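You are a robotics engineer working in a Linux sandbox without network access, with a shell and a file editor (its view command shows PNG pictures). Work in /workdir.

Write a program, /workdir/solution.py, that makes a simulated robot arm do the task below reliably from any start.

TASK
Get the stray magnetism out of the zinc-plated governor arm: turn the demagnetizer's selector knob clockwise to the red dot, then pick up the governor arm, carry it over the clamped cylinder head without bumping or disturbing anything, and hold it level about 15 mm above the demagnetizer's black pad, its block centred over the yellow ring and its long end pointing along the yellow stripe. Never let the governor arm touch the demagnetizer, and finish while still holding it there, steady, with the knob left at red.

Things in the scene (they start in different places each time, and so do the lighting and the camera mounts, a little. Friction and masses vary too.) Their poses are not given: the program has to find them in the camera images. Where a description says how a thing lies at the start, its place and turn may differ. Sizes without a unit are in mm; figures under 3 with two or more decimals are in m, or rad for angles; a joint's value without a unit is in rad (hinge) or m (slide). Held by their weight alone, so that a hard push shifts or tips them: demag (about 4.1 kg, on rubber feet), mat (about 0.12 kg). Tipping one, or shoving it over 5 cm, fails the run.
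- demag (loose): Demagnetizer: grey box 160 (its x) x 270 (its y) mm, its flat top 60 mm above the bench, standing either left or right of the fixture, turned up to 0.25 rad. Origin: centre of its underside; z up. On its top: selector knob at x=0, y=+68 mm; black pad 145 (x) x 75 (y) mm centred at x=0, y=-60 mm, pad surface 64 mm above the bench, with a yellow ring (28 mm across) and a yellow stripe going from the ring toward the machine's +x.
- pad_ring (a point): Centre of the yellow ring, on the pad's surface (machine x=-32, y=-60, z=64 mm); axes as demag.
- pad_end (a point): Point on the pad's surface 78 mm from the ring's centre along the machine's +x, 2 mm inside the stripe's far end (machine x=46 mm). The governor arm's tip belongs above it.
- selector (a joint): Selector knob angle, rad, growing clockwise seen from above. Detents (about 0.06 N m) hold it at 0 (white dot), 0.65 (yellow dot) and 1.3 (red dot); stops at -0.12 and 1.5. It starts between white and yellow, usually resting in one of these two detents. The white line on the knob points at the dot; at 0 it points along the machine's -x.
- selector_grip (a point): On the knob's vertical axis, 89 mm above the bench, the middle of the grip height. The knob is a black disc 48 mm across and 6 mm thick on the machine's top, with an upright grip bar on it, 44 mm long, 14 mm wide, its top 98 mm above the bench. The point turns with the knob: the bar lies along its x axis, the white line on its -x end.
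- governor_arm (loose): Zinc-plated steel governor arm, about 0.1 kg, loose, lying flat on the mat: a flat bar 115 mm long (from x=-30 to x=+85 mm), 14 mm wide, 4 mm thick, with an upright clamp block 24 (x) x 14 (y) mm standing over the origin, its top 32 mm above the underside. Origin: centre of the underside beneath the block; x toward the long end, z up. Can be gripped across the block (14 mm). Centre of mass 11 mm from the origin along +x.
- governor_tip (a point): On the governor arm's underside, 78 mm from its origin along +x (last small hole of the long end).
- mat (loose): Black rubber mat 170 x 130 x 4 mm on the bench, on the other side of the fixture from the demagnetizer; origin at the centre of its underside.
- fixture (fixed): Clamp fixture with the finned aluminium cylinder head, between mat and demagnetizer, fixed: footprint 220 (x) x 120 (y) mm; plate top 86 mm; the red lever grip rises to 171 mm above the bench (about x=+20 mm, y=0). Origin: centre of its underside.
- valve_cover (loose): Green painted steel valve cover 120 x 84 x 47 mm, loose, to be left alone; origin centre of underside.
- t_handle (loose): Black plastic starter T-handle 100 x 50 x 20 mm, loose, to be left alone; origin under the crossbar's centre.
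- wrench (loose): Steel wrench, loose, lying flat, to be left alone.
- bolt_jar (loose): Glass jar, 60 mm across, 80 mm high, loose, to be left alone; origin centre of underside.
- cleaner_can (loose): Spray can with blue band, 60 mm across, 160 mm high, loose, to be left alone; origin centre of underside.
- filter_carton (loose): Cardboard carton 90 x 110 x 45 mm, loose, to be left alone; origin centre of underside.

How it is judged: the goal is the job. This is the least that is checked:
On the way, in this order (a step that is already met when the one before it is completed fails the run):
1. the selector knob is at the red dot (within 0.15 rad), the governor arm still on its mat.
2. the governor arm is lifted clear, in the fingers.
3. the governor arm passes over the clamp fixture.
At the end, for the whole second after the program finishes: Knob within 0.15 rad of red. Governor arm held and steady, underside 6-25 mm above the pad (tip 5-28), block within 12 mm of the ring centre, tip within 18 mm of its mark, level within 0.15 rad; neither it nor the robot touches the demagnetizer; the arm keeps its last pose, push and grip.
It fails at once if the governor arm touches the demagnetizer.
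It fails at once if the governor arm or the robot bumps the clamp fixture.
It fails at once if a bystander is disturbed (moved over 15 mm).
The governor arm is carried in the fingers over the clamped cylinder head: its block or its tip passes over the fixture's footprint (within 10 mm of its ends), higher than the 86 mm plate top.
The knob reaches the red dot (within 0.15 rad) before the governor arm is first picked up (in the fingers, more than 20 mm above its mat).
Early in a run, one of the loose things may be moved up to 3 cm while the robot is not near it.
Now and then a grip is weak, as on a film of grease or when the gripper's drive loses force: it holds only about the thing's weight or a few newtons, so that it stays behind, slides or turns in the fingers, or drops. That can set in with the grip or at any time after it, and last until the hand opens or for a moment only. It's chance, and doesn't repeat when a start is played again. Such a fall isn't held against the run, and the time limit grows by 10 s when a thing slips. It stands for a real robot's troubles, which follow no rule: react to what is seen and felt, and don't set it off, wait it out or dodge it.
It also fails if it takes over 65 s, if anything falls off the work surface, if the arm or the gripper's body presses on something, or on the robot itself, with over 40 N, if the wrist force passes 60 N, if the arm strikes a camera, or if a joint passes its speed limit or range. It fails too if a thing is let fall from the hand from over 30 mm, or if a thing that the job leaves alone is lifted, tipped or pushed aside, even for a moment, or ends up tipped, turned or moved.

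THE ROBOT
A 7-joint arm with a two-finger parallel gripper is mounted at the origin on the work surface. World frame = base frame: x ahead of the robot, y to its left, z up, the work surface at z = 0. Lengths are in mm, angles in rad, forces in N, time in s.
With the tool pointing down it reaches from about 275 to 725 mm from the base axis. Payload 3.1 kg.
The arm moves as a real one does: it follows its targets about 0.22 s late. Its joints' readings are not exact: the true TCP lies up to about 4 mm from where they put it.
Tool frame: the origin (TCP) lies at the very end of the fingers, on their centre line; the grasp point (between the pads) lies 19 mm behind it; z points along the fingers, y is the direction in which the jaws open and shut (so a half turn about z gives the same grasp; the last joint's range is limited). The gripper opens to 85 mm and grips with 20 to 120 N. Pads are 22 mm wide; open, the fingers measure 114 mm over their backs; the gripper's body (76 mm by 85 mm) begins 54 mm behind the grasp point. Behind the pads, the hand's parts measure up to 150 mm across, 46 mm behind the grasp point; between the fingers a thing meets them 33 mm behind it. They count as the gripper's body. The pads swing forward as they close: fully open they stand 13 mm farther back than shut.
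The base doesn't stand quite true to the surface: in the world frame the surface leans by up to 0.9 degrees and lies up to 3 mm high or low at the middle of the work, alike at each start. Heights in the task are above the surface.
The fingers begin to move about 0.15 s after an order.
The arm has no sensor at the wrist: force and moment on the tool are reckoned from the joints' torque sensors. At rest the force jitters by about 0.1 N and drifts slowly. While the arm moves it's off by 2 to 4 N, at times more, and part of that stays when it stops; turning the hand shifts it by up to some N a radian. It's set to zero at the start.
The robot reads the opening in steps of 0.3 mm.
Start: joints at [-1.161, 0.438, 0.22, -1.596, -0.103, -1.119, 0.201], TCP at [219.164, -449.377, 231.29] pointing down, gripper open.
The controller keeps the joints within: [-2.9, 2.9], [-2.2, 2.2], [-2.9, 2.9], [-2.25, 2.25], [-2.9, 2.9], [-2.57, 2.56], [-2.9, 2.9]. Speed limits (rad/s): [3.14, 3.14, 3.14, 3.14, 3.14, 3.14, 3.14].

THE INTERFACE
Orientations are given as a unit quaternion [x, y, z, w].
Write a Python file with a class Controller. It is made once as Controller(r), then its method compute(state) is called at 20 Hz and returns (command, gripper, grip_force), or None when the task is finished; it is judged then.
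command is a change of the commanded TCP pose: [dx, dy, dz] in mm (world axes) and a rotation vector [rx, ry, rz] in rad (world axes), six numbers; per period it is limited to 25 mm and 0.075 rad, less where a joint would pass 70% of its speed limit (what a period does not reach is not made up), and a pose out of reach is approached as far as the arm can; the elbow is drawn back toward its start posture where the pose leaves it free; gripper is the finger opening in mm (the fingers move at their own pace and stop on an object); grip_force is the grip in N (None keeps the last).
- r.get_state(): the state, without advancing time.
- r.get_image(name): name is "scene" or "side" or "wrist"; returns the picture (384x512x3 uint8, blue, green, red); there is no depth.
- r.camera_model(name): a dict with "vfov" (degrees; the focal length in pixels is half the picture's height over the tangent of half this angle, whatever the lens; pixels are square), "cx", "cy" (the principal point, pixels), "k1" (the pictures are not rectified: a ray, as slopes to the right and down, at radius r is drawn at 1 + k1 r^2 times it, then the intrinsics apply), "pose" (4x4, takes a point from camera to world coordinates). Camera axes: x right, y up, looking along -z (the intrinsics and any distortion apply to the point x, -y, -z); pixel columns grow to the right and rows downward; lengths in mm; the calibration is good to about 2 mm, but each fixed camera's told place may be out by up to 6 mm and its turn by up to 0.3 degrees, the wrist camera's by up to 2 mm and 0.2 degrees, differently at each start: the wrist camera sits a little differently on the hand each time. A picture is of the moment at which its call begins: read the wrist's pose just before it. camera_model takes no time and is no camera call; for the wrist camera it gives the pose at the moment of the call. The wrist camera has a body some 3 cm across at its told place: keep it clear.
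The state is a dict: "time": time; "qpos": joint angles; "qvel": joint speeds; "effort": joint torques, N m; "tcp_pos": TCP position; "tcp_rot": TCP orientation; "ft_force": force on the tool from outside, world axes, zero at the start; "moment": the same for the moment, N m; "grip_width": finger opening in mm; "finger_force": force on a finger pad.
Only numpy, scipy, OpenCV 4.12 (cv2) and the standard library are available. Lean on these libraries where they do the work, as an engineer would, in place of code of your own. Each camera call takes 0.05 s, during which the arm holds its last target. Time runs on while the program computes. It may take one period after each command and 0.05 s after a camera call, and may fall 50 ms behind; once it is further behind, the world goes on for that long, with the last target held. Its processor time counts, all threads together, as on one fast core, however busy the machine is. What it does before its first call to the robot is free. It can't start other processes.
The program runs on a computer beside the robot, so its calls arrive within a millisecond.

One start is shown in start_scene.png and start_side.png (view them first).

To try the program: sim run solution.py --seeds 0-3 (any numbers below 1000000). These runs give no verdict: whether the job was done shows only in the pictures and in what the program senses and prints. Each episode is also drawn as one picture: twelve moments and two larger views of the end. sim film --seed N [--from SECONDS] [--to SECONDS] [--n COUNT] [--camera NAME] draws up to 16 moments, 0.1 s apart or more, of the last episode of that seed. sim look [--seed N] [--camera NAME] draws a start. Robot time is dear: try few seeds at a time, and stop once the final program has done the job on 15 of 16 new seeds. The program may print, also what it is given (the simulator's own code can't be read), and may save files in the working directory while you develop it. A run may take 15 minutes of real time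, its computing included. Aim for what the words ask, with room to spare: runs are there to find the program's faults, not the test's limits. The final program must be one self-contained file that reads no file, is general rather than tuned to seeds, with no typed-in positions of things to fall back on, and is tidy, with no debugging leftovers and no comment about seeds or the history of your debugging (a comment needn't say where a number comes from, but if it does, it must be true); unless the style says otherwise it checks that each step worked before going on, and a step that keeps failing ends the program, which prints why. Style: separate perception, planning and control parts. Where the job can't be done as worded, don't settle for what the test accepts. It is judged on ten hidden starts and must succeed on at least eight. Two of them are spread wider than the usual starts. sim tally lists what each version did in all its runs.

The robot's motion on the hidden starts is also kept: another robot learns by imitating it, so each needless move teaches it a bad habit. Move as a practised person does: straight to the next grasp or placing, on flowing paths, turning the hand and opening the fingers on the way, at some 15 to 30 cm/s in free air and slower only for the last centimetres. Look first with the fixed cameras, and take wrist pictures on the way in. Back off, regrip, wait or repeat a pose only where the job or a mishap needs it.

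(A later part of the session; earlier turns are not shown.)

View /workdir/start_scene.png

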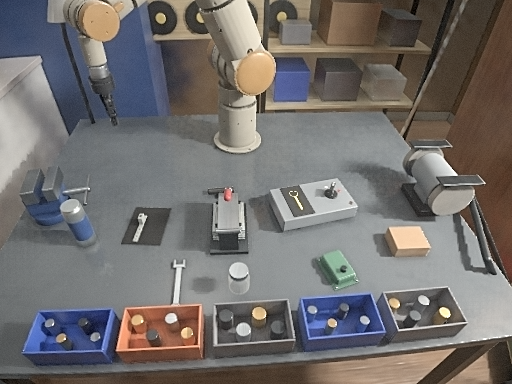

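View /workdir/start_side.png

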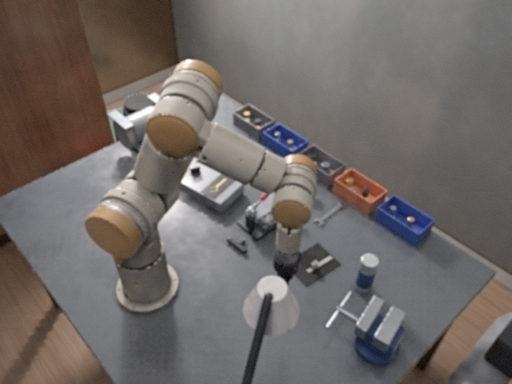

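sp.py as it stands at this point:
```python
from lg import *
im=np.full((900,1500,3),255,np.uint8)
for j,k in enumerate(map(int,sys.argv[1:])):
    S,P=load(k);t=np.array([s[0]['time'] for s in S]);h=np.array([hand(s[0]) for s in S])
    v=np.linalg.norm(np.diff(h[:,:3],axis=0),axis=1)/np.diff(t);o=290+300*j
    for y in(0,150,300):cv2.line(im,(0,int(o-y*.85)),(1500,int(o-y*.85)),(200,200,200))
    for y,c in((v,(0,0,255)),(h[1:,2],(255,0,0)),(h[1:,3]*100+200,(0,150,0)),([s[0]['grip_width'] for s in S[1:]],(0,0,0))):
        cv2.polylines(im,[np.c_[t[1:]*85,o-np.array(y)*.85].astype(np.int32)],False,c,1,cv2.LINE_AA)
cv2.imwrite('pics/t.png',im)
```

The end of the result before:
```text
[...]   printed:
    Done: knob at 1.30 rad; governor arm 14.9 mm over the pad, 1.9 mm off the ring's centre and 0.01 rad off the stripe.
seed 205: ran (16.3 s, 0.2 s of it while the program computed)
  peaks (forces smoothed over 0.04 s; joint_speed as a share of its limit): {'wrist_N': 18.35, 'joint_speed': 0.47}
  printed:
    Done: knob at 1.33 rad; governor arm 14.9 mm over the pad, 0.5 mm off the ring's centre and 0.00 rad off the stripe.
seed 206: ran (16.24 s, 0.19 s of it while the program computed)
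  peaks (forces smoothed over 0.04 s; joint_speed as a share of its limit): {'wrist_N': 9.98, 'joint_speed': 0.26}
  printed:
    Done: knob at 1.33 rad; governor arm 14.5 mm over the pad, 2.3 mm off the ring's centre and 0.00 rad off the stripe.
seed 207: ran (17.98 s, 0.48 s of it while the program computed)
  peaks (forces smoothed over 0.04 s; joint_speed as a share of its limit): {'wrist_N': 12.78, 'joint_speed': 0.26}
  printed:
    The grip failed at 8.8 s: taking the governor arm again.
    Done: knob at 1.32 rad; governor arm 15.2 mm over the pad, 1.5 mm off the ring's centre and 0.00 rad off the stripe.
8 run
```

```bash
cd /workdir; sim film --seed 201 --from 10.6 --to 15.1 --n 16 --camera wrist; sim film --seed 203 --from 10.4 --to 11.9 --n 12 --camera wrist;  sim film --seed 207 --from 8.1 --to 9.6 --n 12 --camera wrist; ls -t pics | head -14
```

```text
picture: /workdir/pics/part_1_201.png
picture: /workdir/pics/part_2_203.png
picture: /workdir/pics/part_3_207.png
part_3_207.png
part_2_203.png
part_1_201.png
film_88_207.png
film_88_206.png
film_88_205.png
film_88_204.png
film_88_203.png
film_88_202.png
film_88_201.png
film_88_200.png
film_80_5.png
film_79_11.png
t.png
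```

View /workdir/pics/part_1_201.png

View /workdir/pics/part_2_203.png

View /workdir/pics/part_3_207.png

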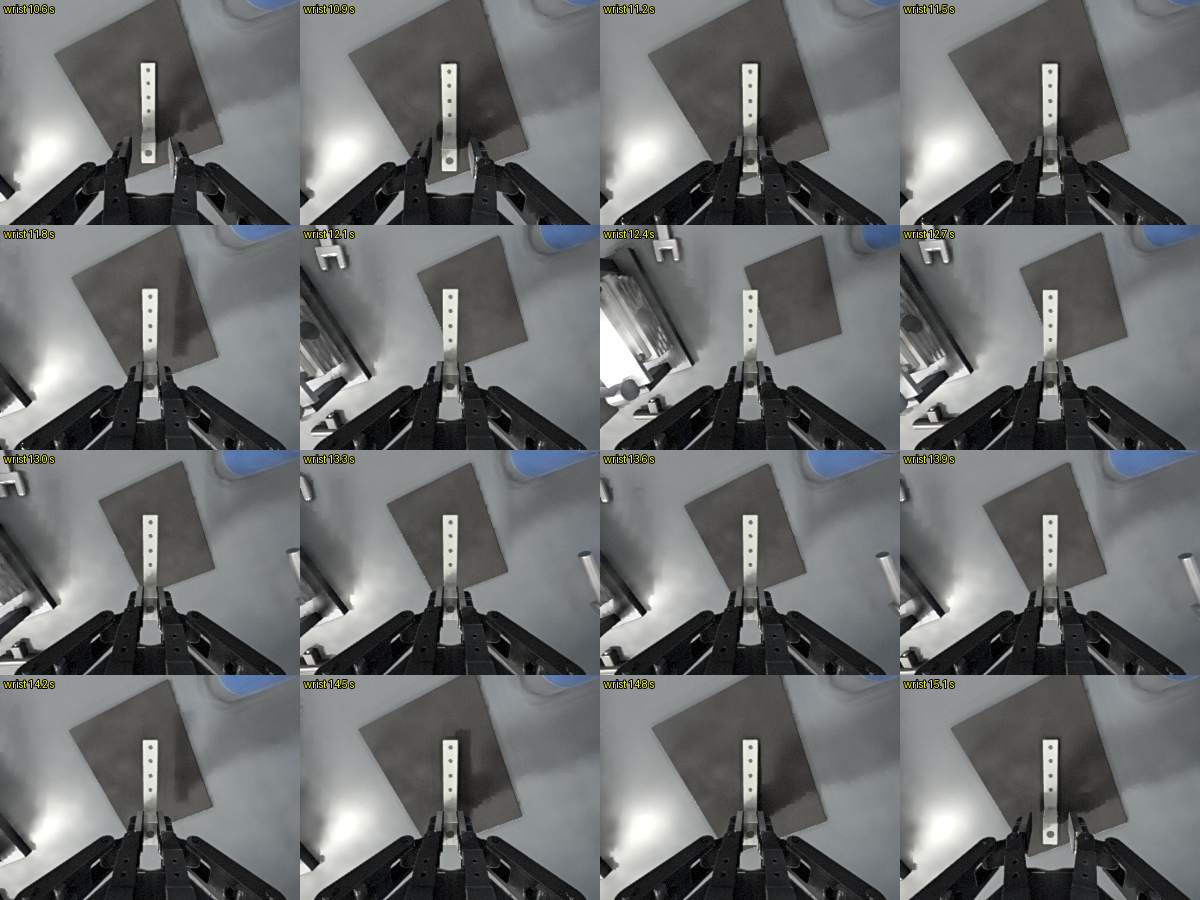

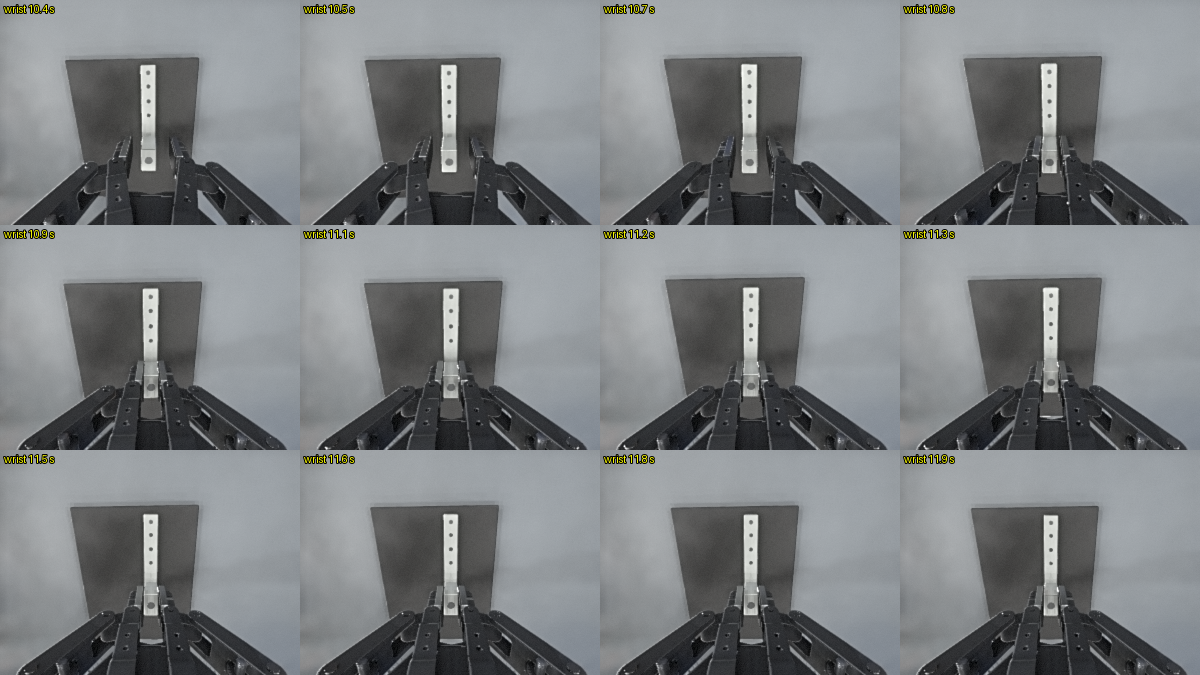

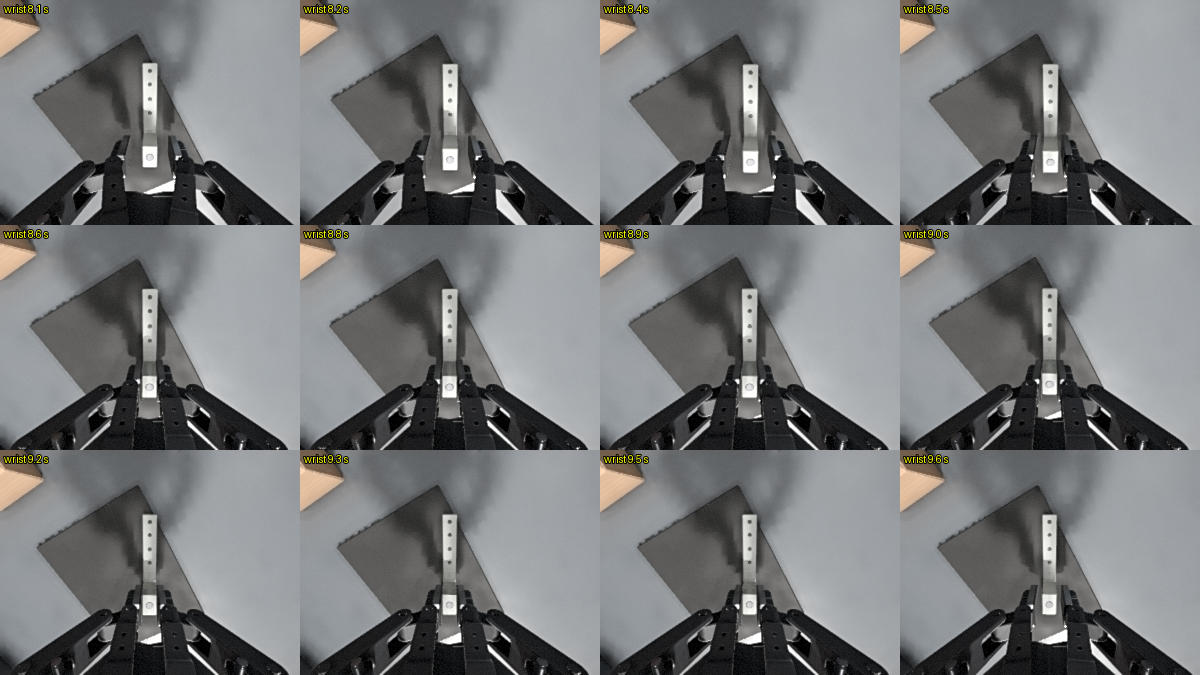

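```bash
cd /workdir; sim run dev.py --seeds 201 | grep -v drawn; sim run dev.py --seeds 207 | grep -v drawn; sim run solution.py --seeds 208-215 | grep -v drawn
```

```text
seed 201: ran (16.85 s, 0.2 s of it while the program computed)
  peaks (forces smoothed over 0.04 s; joint_speed as a share of its limit): {'wrist_N': 12.33, 'joint_speed': 0.31}
  printed:
    log 37
      knob 1.315 [510.647 246.619   1.115]
      carry True minq 0.93 maxshift 0.31 held [-3.242  0.277 -6.401  0.002  0.   ] rel [-0.558 -1.129 14.938 -0.001  0.    -0.   ]
    Done: knob at 1.31 rad; governor arm 14.9 mm over the pad, 1.3 mm off the ring's centre and 0.00 rad off the stripe.
1 run
seed 207: ran (14.71 s, 0.21 s of it while the program computed)
  peaks (forces smoothed over 0.04 s; joint_speed as a share of its limit): {'wrist_N': 12.96, 'joint_speed': 0.26}
  printed:
    log 38
      knob 1.301 [ 483.467 -122.672    3.112]
      carry True minq 0.89 maxshift 0.52 held [-3.328  0.877 -5.533 -0.005  0.   ] rel [-0.239 -0.685 15.044 -0.003 -0.    -0.   ]
    Done: knob at 1.30 rad; governor arm 15.0 mm over the pad, 0.7 mm off the ring's centre and 0.00 rad off the stripe.
1 run
seed 208: ran (15.4 s, 0.2 s of it while the program computed)
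  peaks (forces smoothed over 0.04 s; joint_speed as a share of its limit): {'wrist_N': 13.74, 'joint_speed': 0.25}
  printed:
    Done: knob at 1.32 rad; governor arm 13.5 mm over the pad, 0.7 mm off the ring's centre and 0.00 rad off the stripe.
seed 209: ran (15.9 s, 0.2 s of it while the program computed)
  peaks (forces smoothed over 0.04 s; joint_speed as a share of its limit): {'wrist_N': 11.73, 'joint_speed': 0.25}
  printed:
    Done: knob at 1.32 rad; governor arm 13.2 mm over the pad, 0.7 mm off the ring's centre and 0.00 rad off the stripe.
seed 210: ran (14.46 s, 0.21 s of it while the program computed)
  peaks (forces smoothed over 0.04 s; joint_speed as a share of its limit): {'wrist_N': 11.9, 'joint_speed': 0.24}
  printed:
    Done: knob at 1.32 rad; governor arm 13.2 mm over the pad, 0.8 mm off the ring's centre and 0.00 rad off the stripe.
seed 211: ran (17.7 s, 0.2 s of it while the program computed)
  peaks (forces smoothed over 0.04 s; joint_speed as a share of its limit): {'wrist_N': 15.29, 'joint_speed': 0.37}
  printed:
    Done: knob at 1.30 rad; governor arm 14.3 mm over the pad, 1.5 mm off the ring's centre and 0.00 rad off the stripe.
seed 212: ran (15.25 s, 0.2 s of it while the program computed)
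  peaks (forces smoothed over 0.04 s; joint_speed as a share of its limit): {'wrist_N': 11.05, 'joint_speed': 0.25}
  printed:
    Done: knob at 1.31 rad; governor arm 14.2 mm over the pad, 2.9 mm off the ring's centre and 0.00 rad off the stripe.
seed 213: ran (15.85 s, 0.2 s of it while the program computed)
  peaks (forces smoothed over 0.04 s; joint_speed as a share of its limit): {'wrist_N': 10.81, 'joint_speed': 0.26}
  printed:
    Done: knob at 1.31 rad; governor arm 13.9 mm over the pad, 0.5 mm off the ring's centre and 0.00 rad off the stripe.
seed 214: ran (15.69 s, 0.19 s of it while the program computed)
  peaks (forces smoothed over 0.04 s; joint_speed as a share of its limit): {'wrist_N': 10.76, 'joint_speed': 0.27}
  printed:
    Done: knob at 1.32 rad; governor arm 15.1 mm over the pad, 1.5 mm off the ring's centre and 0.00 rad off the stripe.
seed 215: ran (16.29 s, 0.19 s of it while the program computed)
  peaks (forces smoothed over 0.04 s; joint_speed as a share of its limit): {'wrist_N': 11.24, 'joint_speed': 0.43}
  printed:
    Done: knob at 1.30 rad; governor arm 14.5 mm over the pad, 1.1 mm off the ring's centre and 0.00 rad off the stripe.
8 run
```

```bash
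cd /workdir; python3 -c "
import cv2,glob,numpy as np
ims=[]
for s in range(200,216):
    f=glob.glob('pics/film_88_%d.png'%s) or glob.glob('pics/film_*_%d.png'%s)
    ims.append(cv2.resize(cv2.imread(f[0])[675:,:600],(480,360)))
cv2.imwrite('pics/t.png',np.vstack([np.hstack(ims[i:i+4]) for i in range(0,16,4)]))"; sim tally | tail -8; sed -n '1,/^# -* planning/p' solution.py | sed -n '1,100p'; grep -n -i "seed\|debug\|open(" solution.py; wc -l solution.py
```

View /workdir/pics/t.png

```text
version 15, dev.py: 1 runs, on seeds 12; peak wrist force 26 N, highest fall 10 mm, largest shift of a thing to be left alone 0 mm
version 16, dev.py: 1 runs, on seeds 17; peak wrist force 10 N, highest fall 0 mm, largest shift of a thing to be left alone 0 mm
version 17, dev.py: 1 runs, on seeds 12; peak wrist force 24 N, highest fall 0 mm, largest shift of a thing to be left alone 0 mm
version 18, dev.py: 4 runs, on seeds 11-12,18-19; peak wrist force 15 N, highest fall 0 mm, largest shift of a thing to be left alone 0 mm
version 19, grab.py: 24 runs, on seeds 100-123; peak wrist force 0 N, highest fall 0 mm, largest shift of a thing to be left alone 0 mm
version 20, dev.py: 2 runs, on seeds 5,11; peak wrist force 18 N, highest fall 0 mm, largest shift of a thing to be left alone 0 mm
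version 21, solution.py as it stands: 16 runs, on seeds 200-215; peak wrist force 18 N, highest fall 0 mm, largest shift of a thing to be left alone 0 mm
version 22, dev.py: 2 runs, on seeds 201,207; peak wrist force 13 N, highest fall 0 mm, largest shift of a thing to be left alone 0 mm
"""Turn the demagnetizer's knob to red, then hold the governor arm over its pad.

Lengths are in mm, angles in rad. A pose is (x, y, z, yaw, pitch, roll). The
hand's pose is that of the TCP, with all angles zero when the fingers point
down and the jaws shut along y; the wrist camera then sits on its +x side.
"""
import copy
from collections import namedtuple

import cv2
import numpy as np
from scipy.ndimage import gaussian_filter1d
from scipy.optimize import least_squares
from scipy.spatial.transform import Rotation

cv2.setNumThreads(1)


class Failure(Exception):
    """A step that cannot be completed; the message says why."""


# ------------------------------------------------------------------ geometry

X, Y, Z, YAW, PITCH, ROLL = range(6)


def pose(x=0.0, y=0.0, z=0.0, yaw=0.0, pitch=0.0, roll=0.0):
    return np.array([x, y, z, yaw, pitch, roll], float)


def wrap(angle):
    return (angle + np.pi) % (2 * np.pi) - np.pi


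def rotation(p):
    return Rotation.from_euler("ZYX", p[3:])


def to_world(p, points):
    return np.asarray(points, float) @ rotation(p).as_matrix().T + p[:3]


def compose(a, b):
    return np.r_[to_world(a, b[:3]), (rotation(a) * rotation(b)).as_euler("ZYX")]


def invert(p):
    back = rotation(p).inv()
    return np.r_[-back.apply(p[:3]), back.as_euler("ZYX")]


def box(xs, ys, zs):
    return np.array([(x, y, z) for x in xs for y in ys for z in zs], float)


def disc(x, y, radius, zs, sides=16):
    angles = np.arange(sides) * 2 * np.pi / sides
    return np.array([(x + radius * np.cos(a), y + radius * np.sin(a), z)
                     for a in angles for z in zs])


# ------------------------------------------------- the things, in their own axes

# A convex piece of a thing: its corners, whether it is brighter or darker than
# what surrounds it, and the convex solids that may hide its outline.
Piece = namedtuple("Piece", "corners shade hidden_by", defaults=[()])
BRIGHT, DARK = 1, -1

DEMAG_TOP, PAD_TOP, MAT_TOP, LEVER_TOP = 60.0, 64.0, 4.0, 171.0
RING = pose(-32, -60, PAD_TOP)
KNOB_AXIS = pose(0, 68, 0)
RED = 1.3

PAD = [Piece(box((-72.5, 72.5), (-97.5, -22.5), (DEMAG_TOP, PAD_TOP)), DARK),
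       Piece(box((-16, 48), (-64.5, -55.5), (PAD_TOP,)), BRIGHT, [disc(-32, -60, 18, (PAD_TOP,))]),
       Piece(disc(-32, -60, 15.7, (PAD_TOP,)), BRIGHT),
       Piece(disc(-32, -60, 12.3, (PAD_TOP,)), DARK)]
KNOB_DISC = disc(0, 0, 24, (DEMAG_TOP, 66), 24)
KNOB_BAR = box((-22, 22), (-7, 7), (66, 98))
KNOB = [Piece(KNOB_DISC, DARK, [KNOB_BAR]),
        Piece(KNOB_BAR, DARK, [KNOB_DISC]),
        Piece(box((-21.5, -2), (-2, 2), (98,)), BRIGHT)]
DEMAG = PAD + [Piece(KNOB_DISC + KNOB_AXIS[:3], DARK, [disc(0, 68, 23, (98,))])]
MAT = [Piece(box((-85, 85), (-65, 65), (0, MAT_TOP)), DARK)]

BAR = box((-30, 85), (-7, 7), (0, 4))
BLOCK = box((-12, 12), (-7, 7), (4, 32))
GOVERNOR_OUTLINE = [Piece(BAR, BRIGHT, [BLOCK]), Piece(BLOCK, BRIGHT, [BAR])]
HOLES = np.array([(35, 0, 4), (50, 0, 4), (65, 0, 4), (78, 0, 4), (0, 0, 32)], float)
GOVERNOR_HOLES = [Piece(disc(x, y, 2, (z,), 8), DARK, [BLOCK]) for x, y, z in HOLES[:4]]
GOVERNOR_HOLES.append(Piece(disc(0, 0, 3.5, (32,), 12), DARK))
GOVERNOR = GOVERNOR_OUTLINE + GOVERNOR_HOLES
GOVERNOR_IN_FINGERS = GOVERNOR_HOLES + [Piece(BAR, BRIGHT, [box((-40, 18), (-9, 9), (0, 4))])]
TIP = np.array([85.0, 0, 0])
PINCH = np.array([0, 0, 13.0])  # middle of the pads' contact with the block, in the hand's axes


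def hand_solids(opening):
    """Boxes, in the hand's axes, around what the wrist camera sees of the gripper."""
984 solution.py
```

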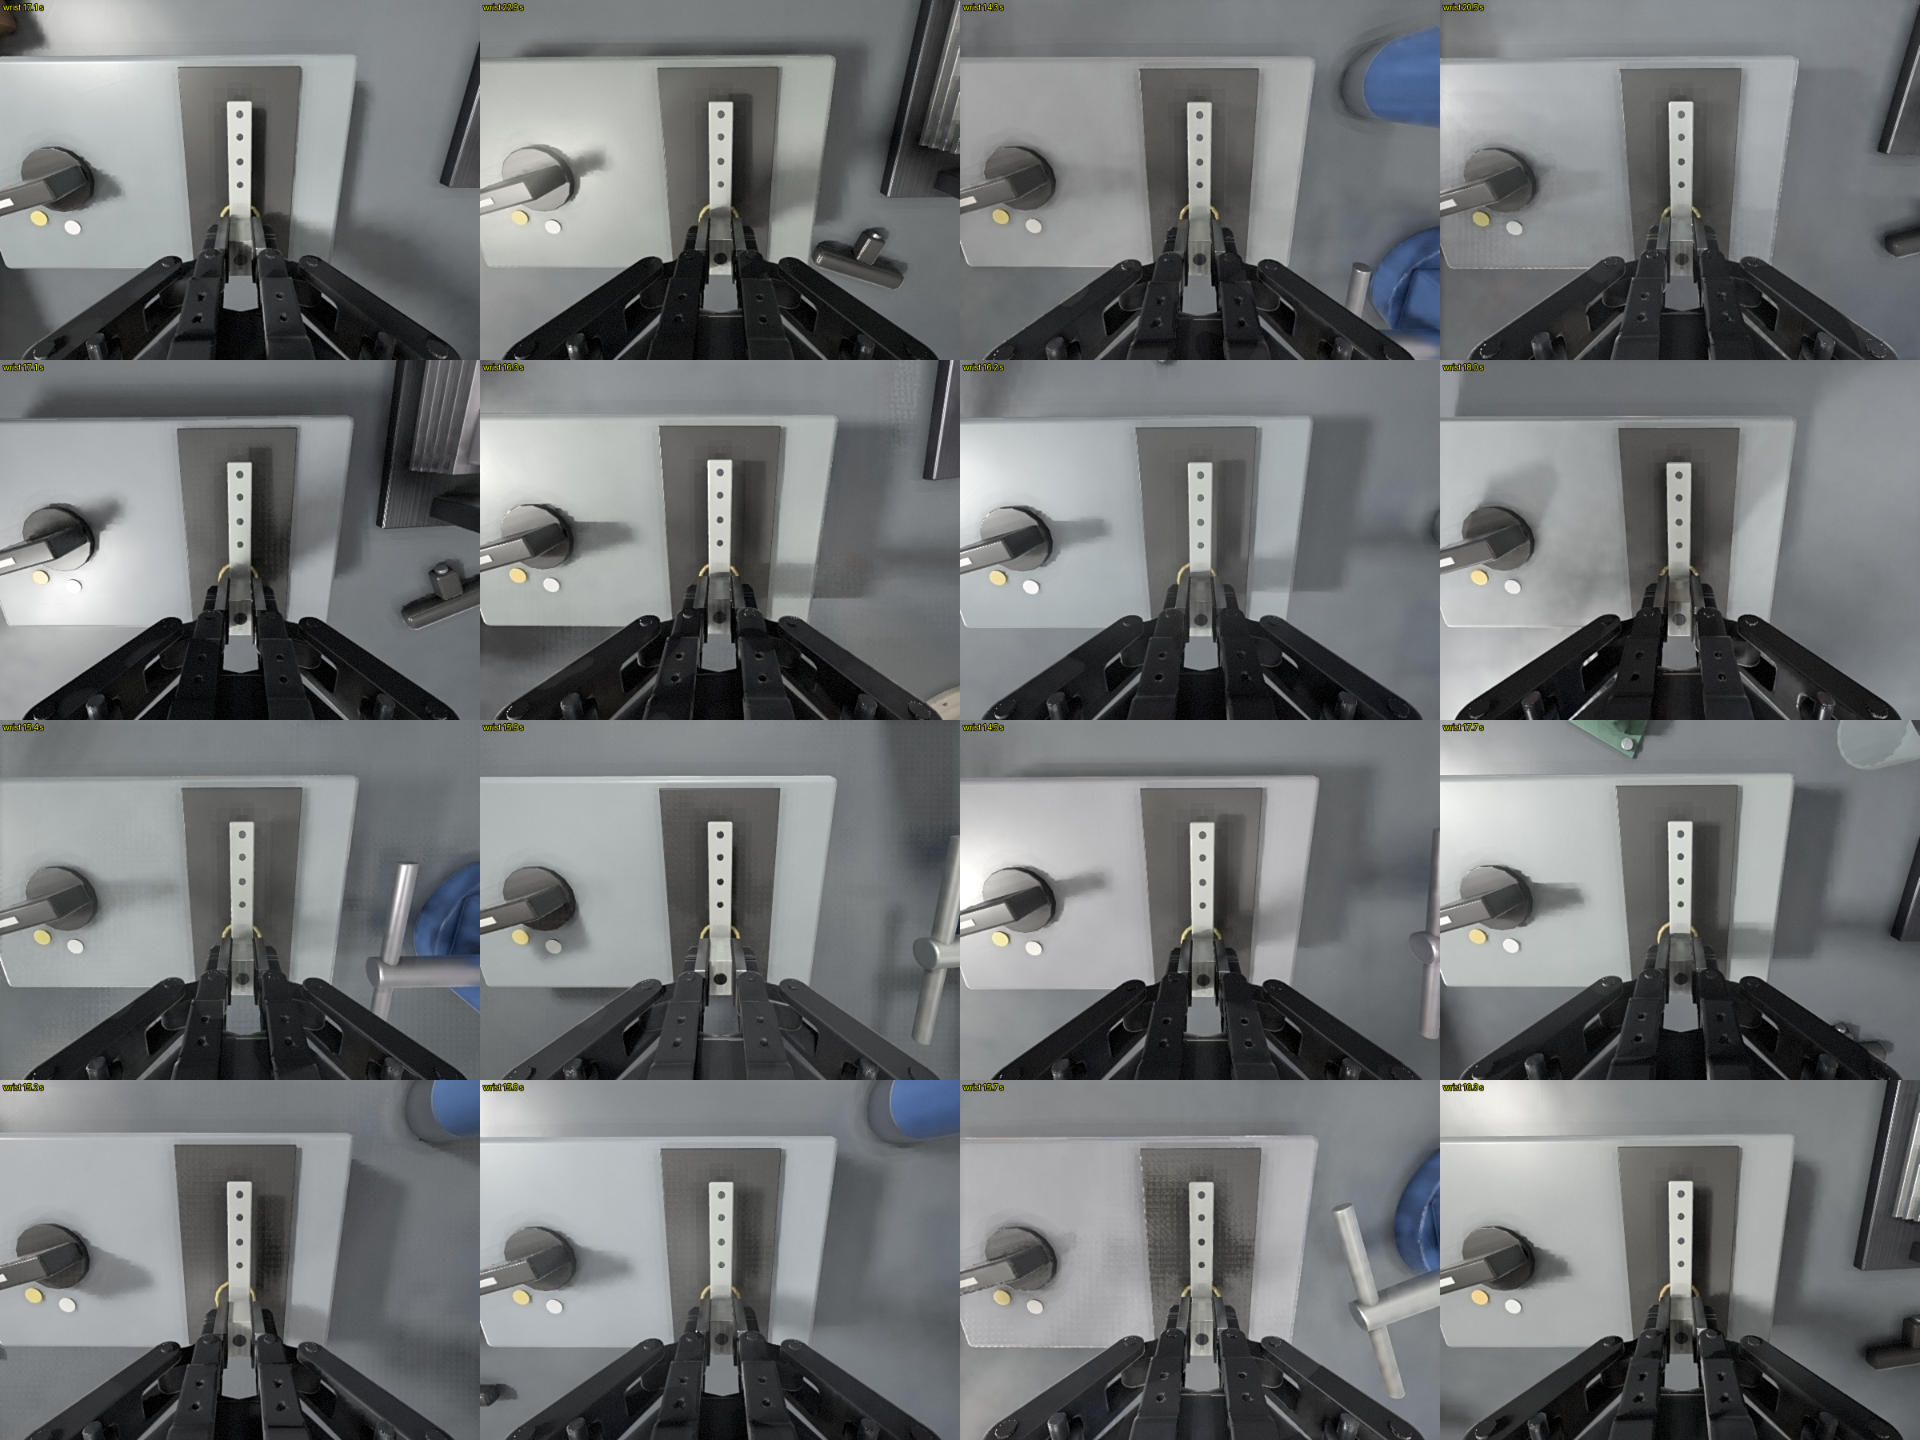

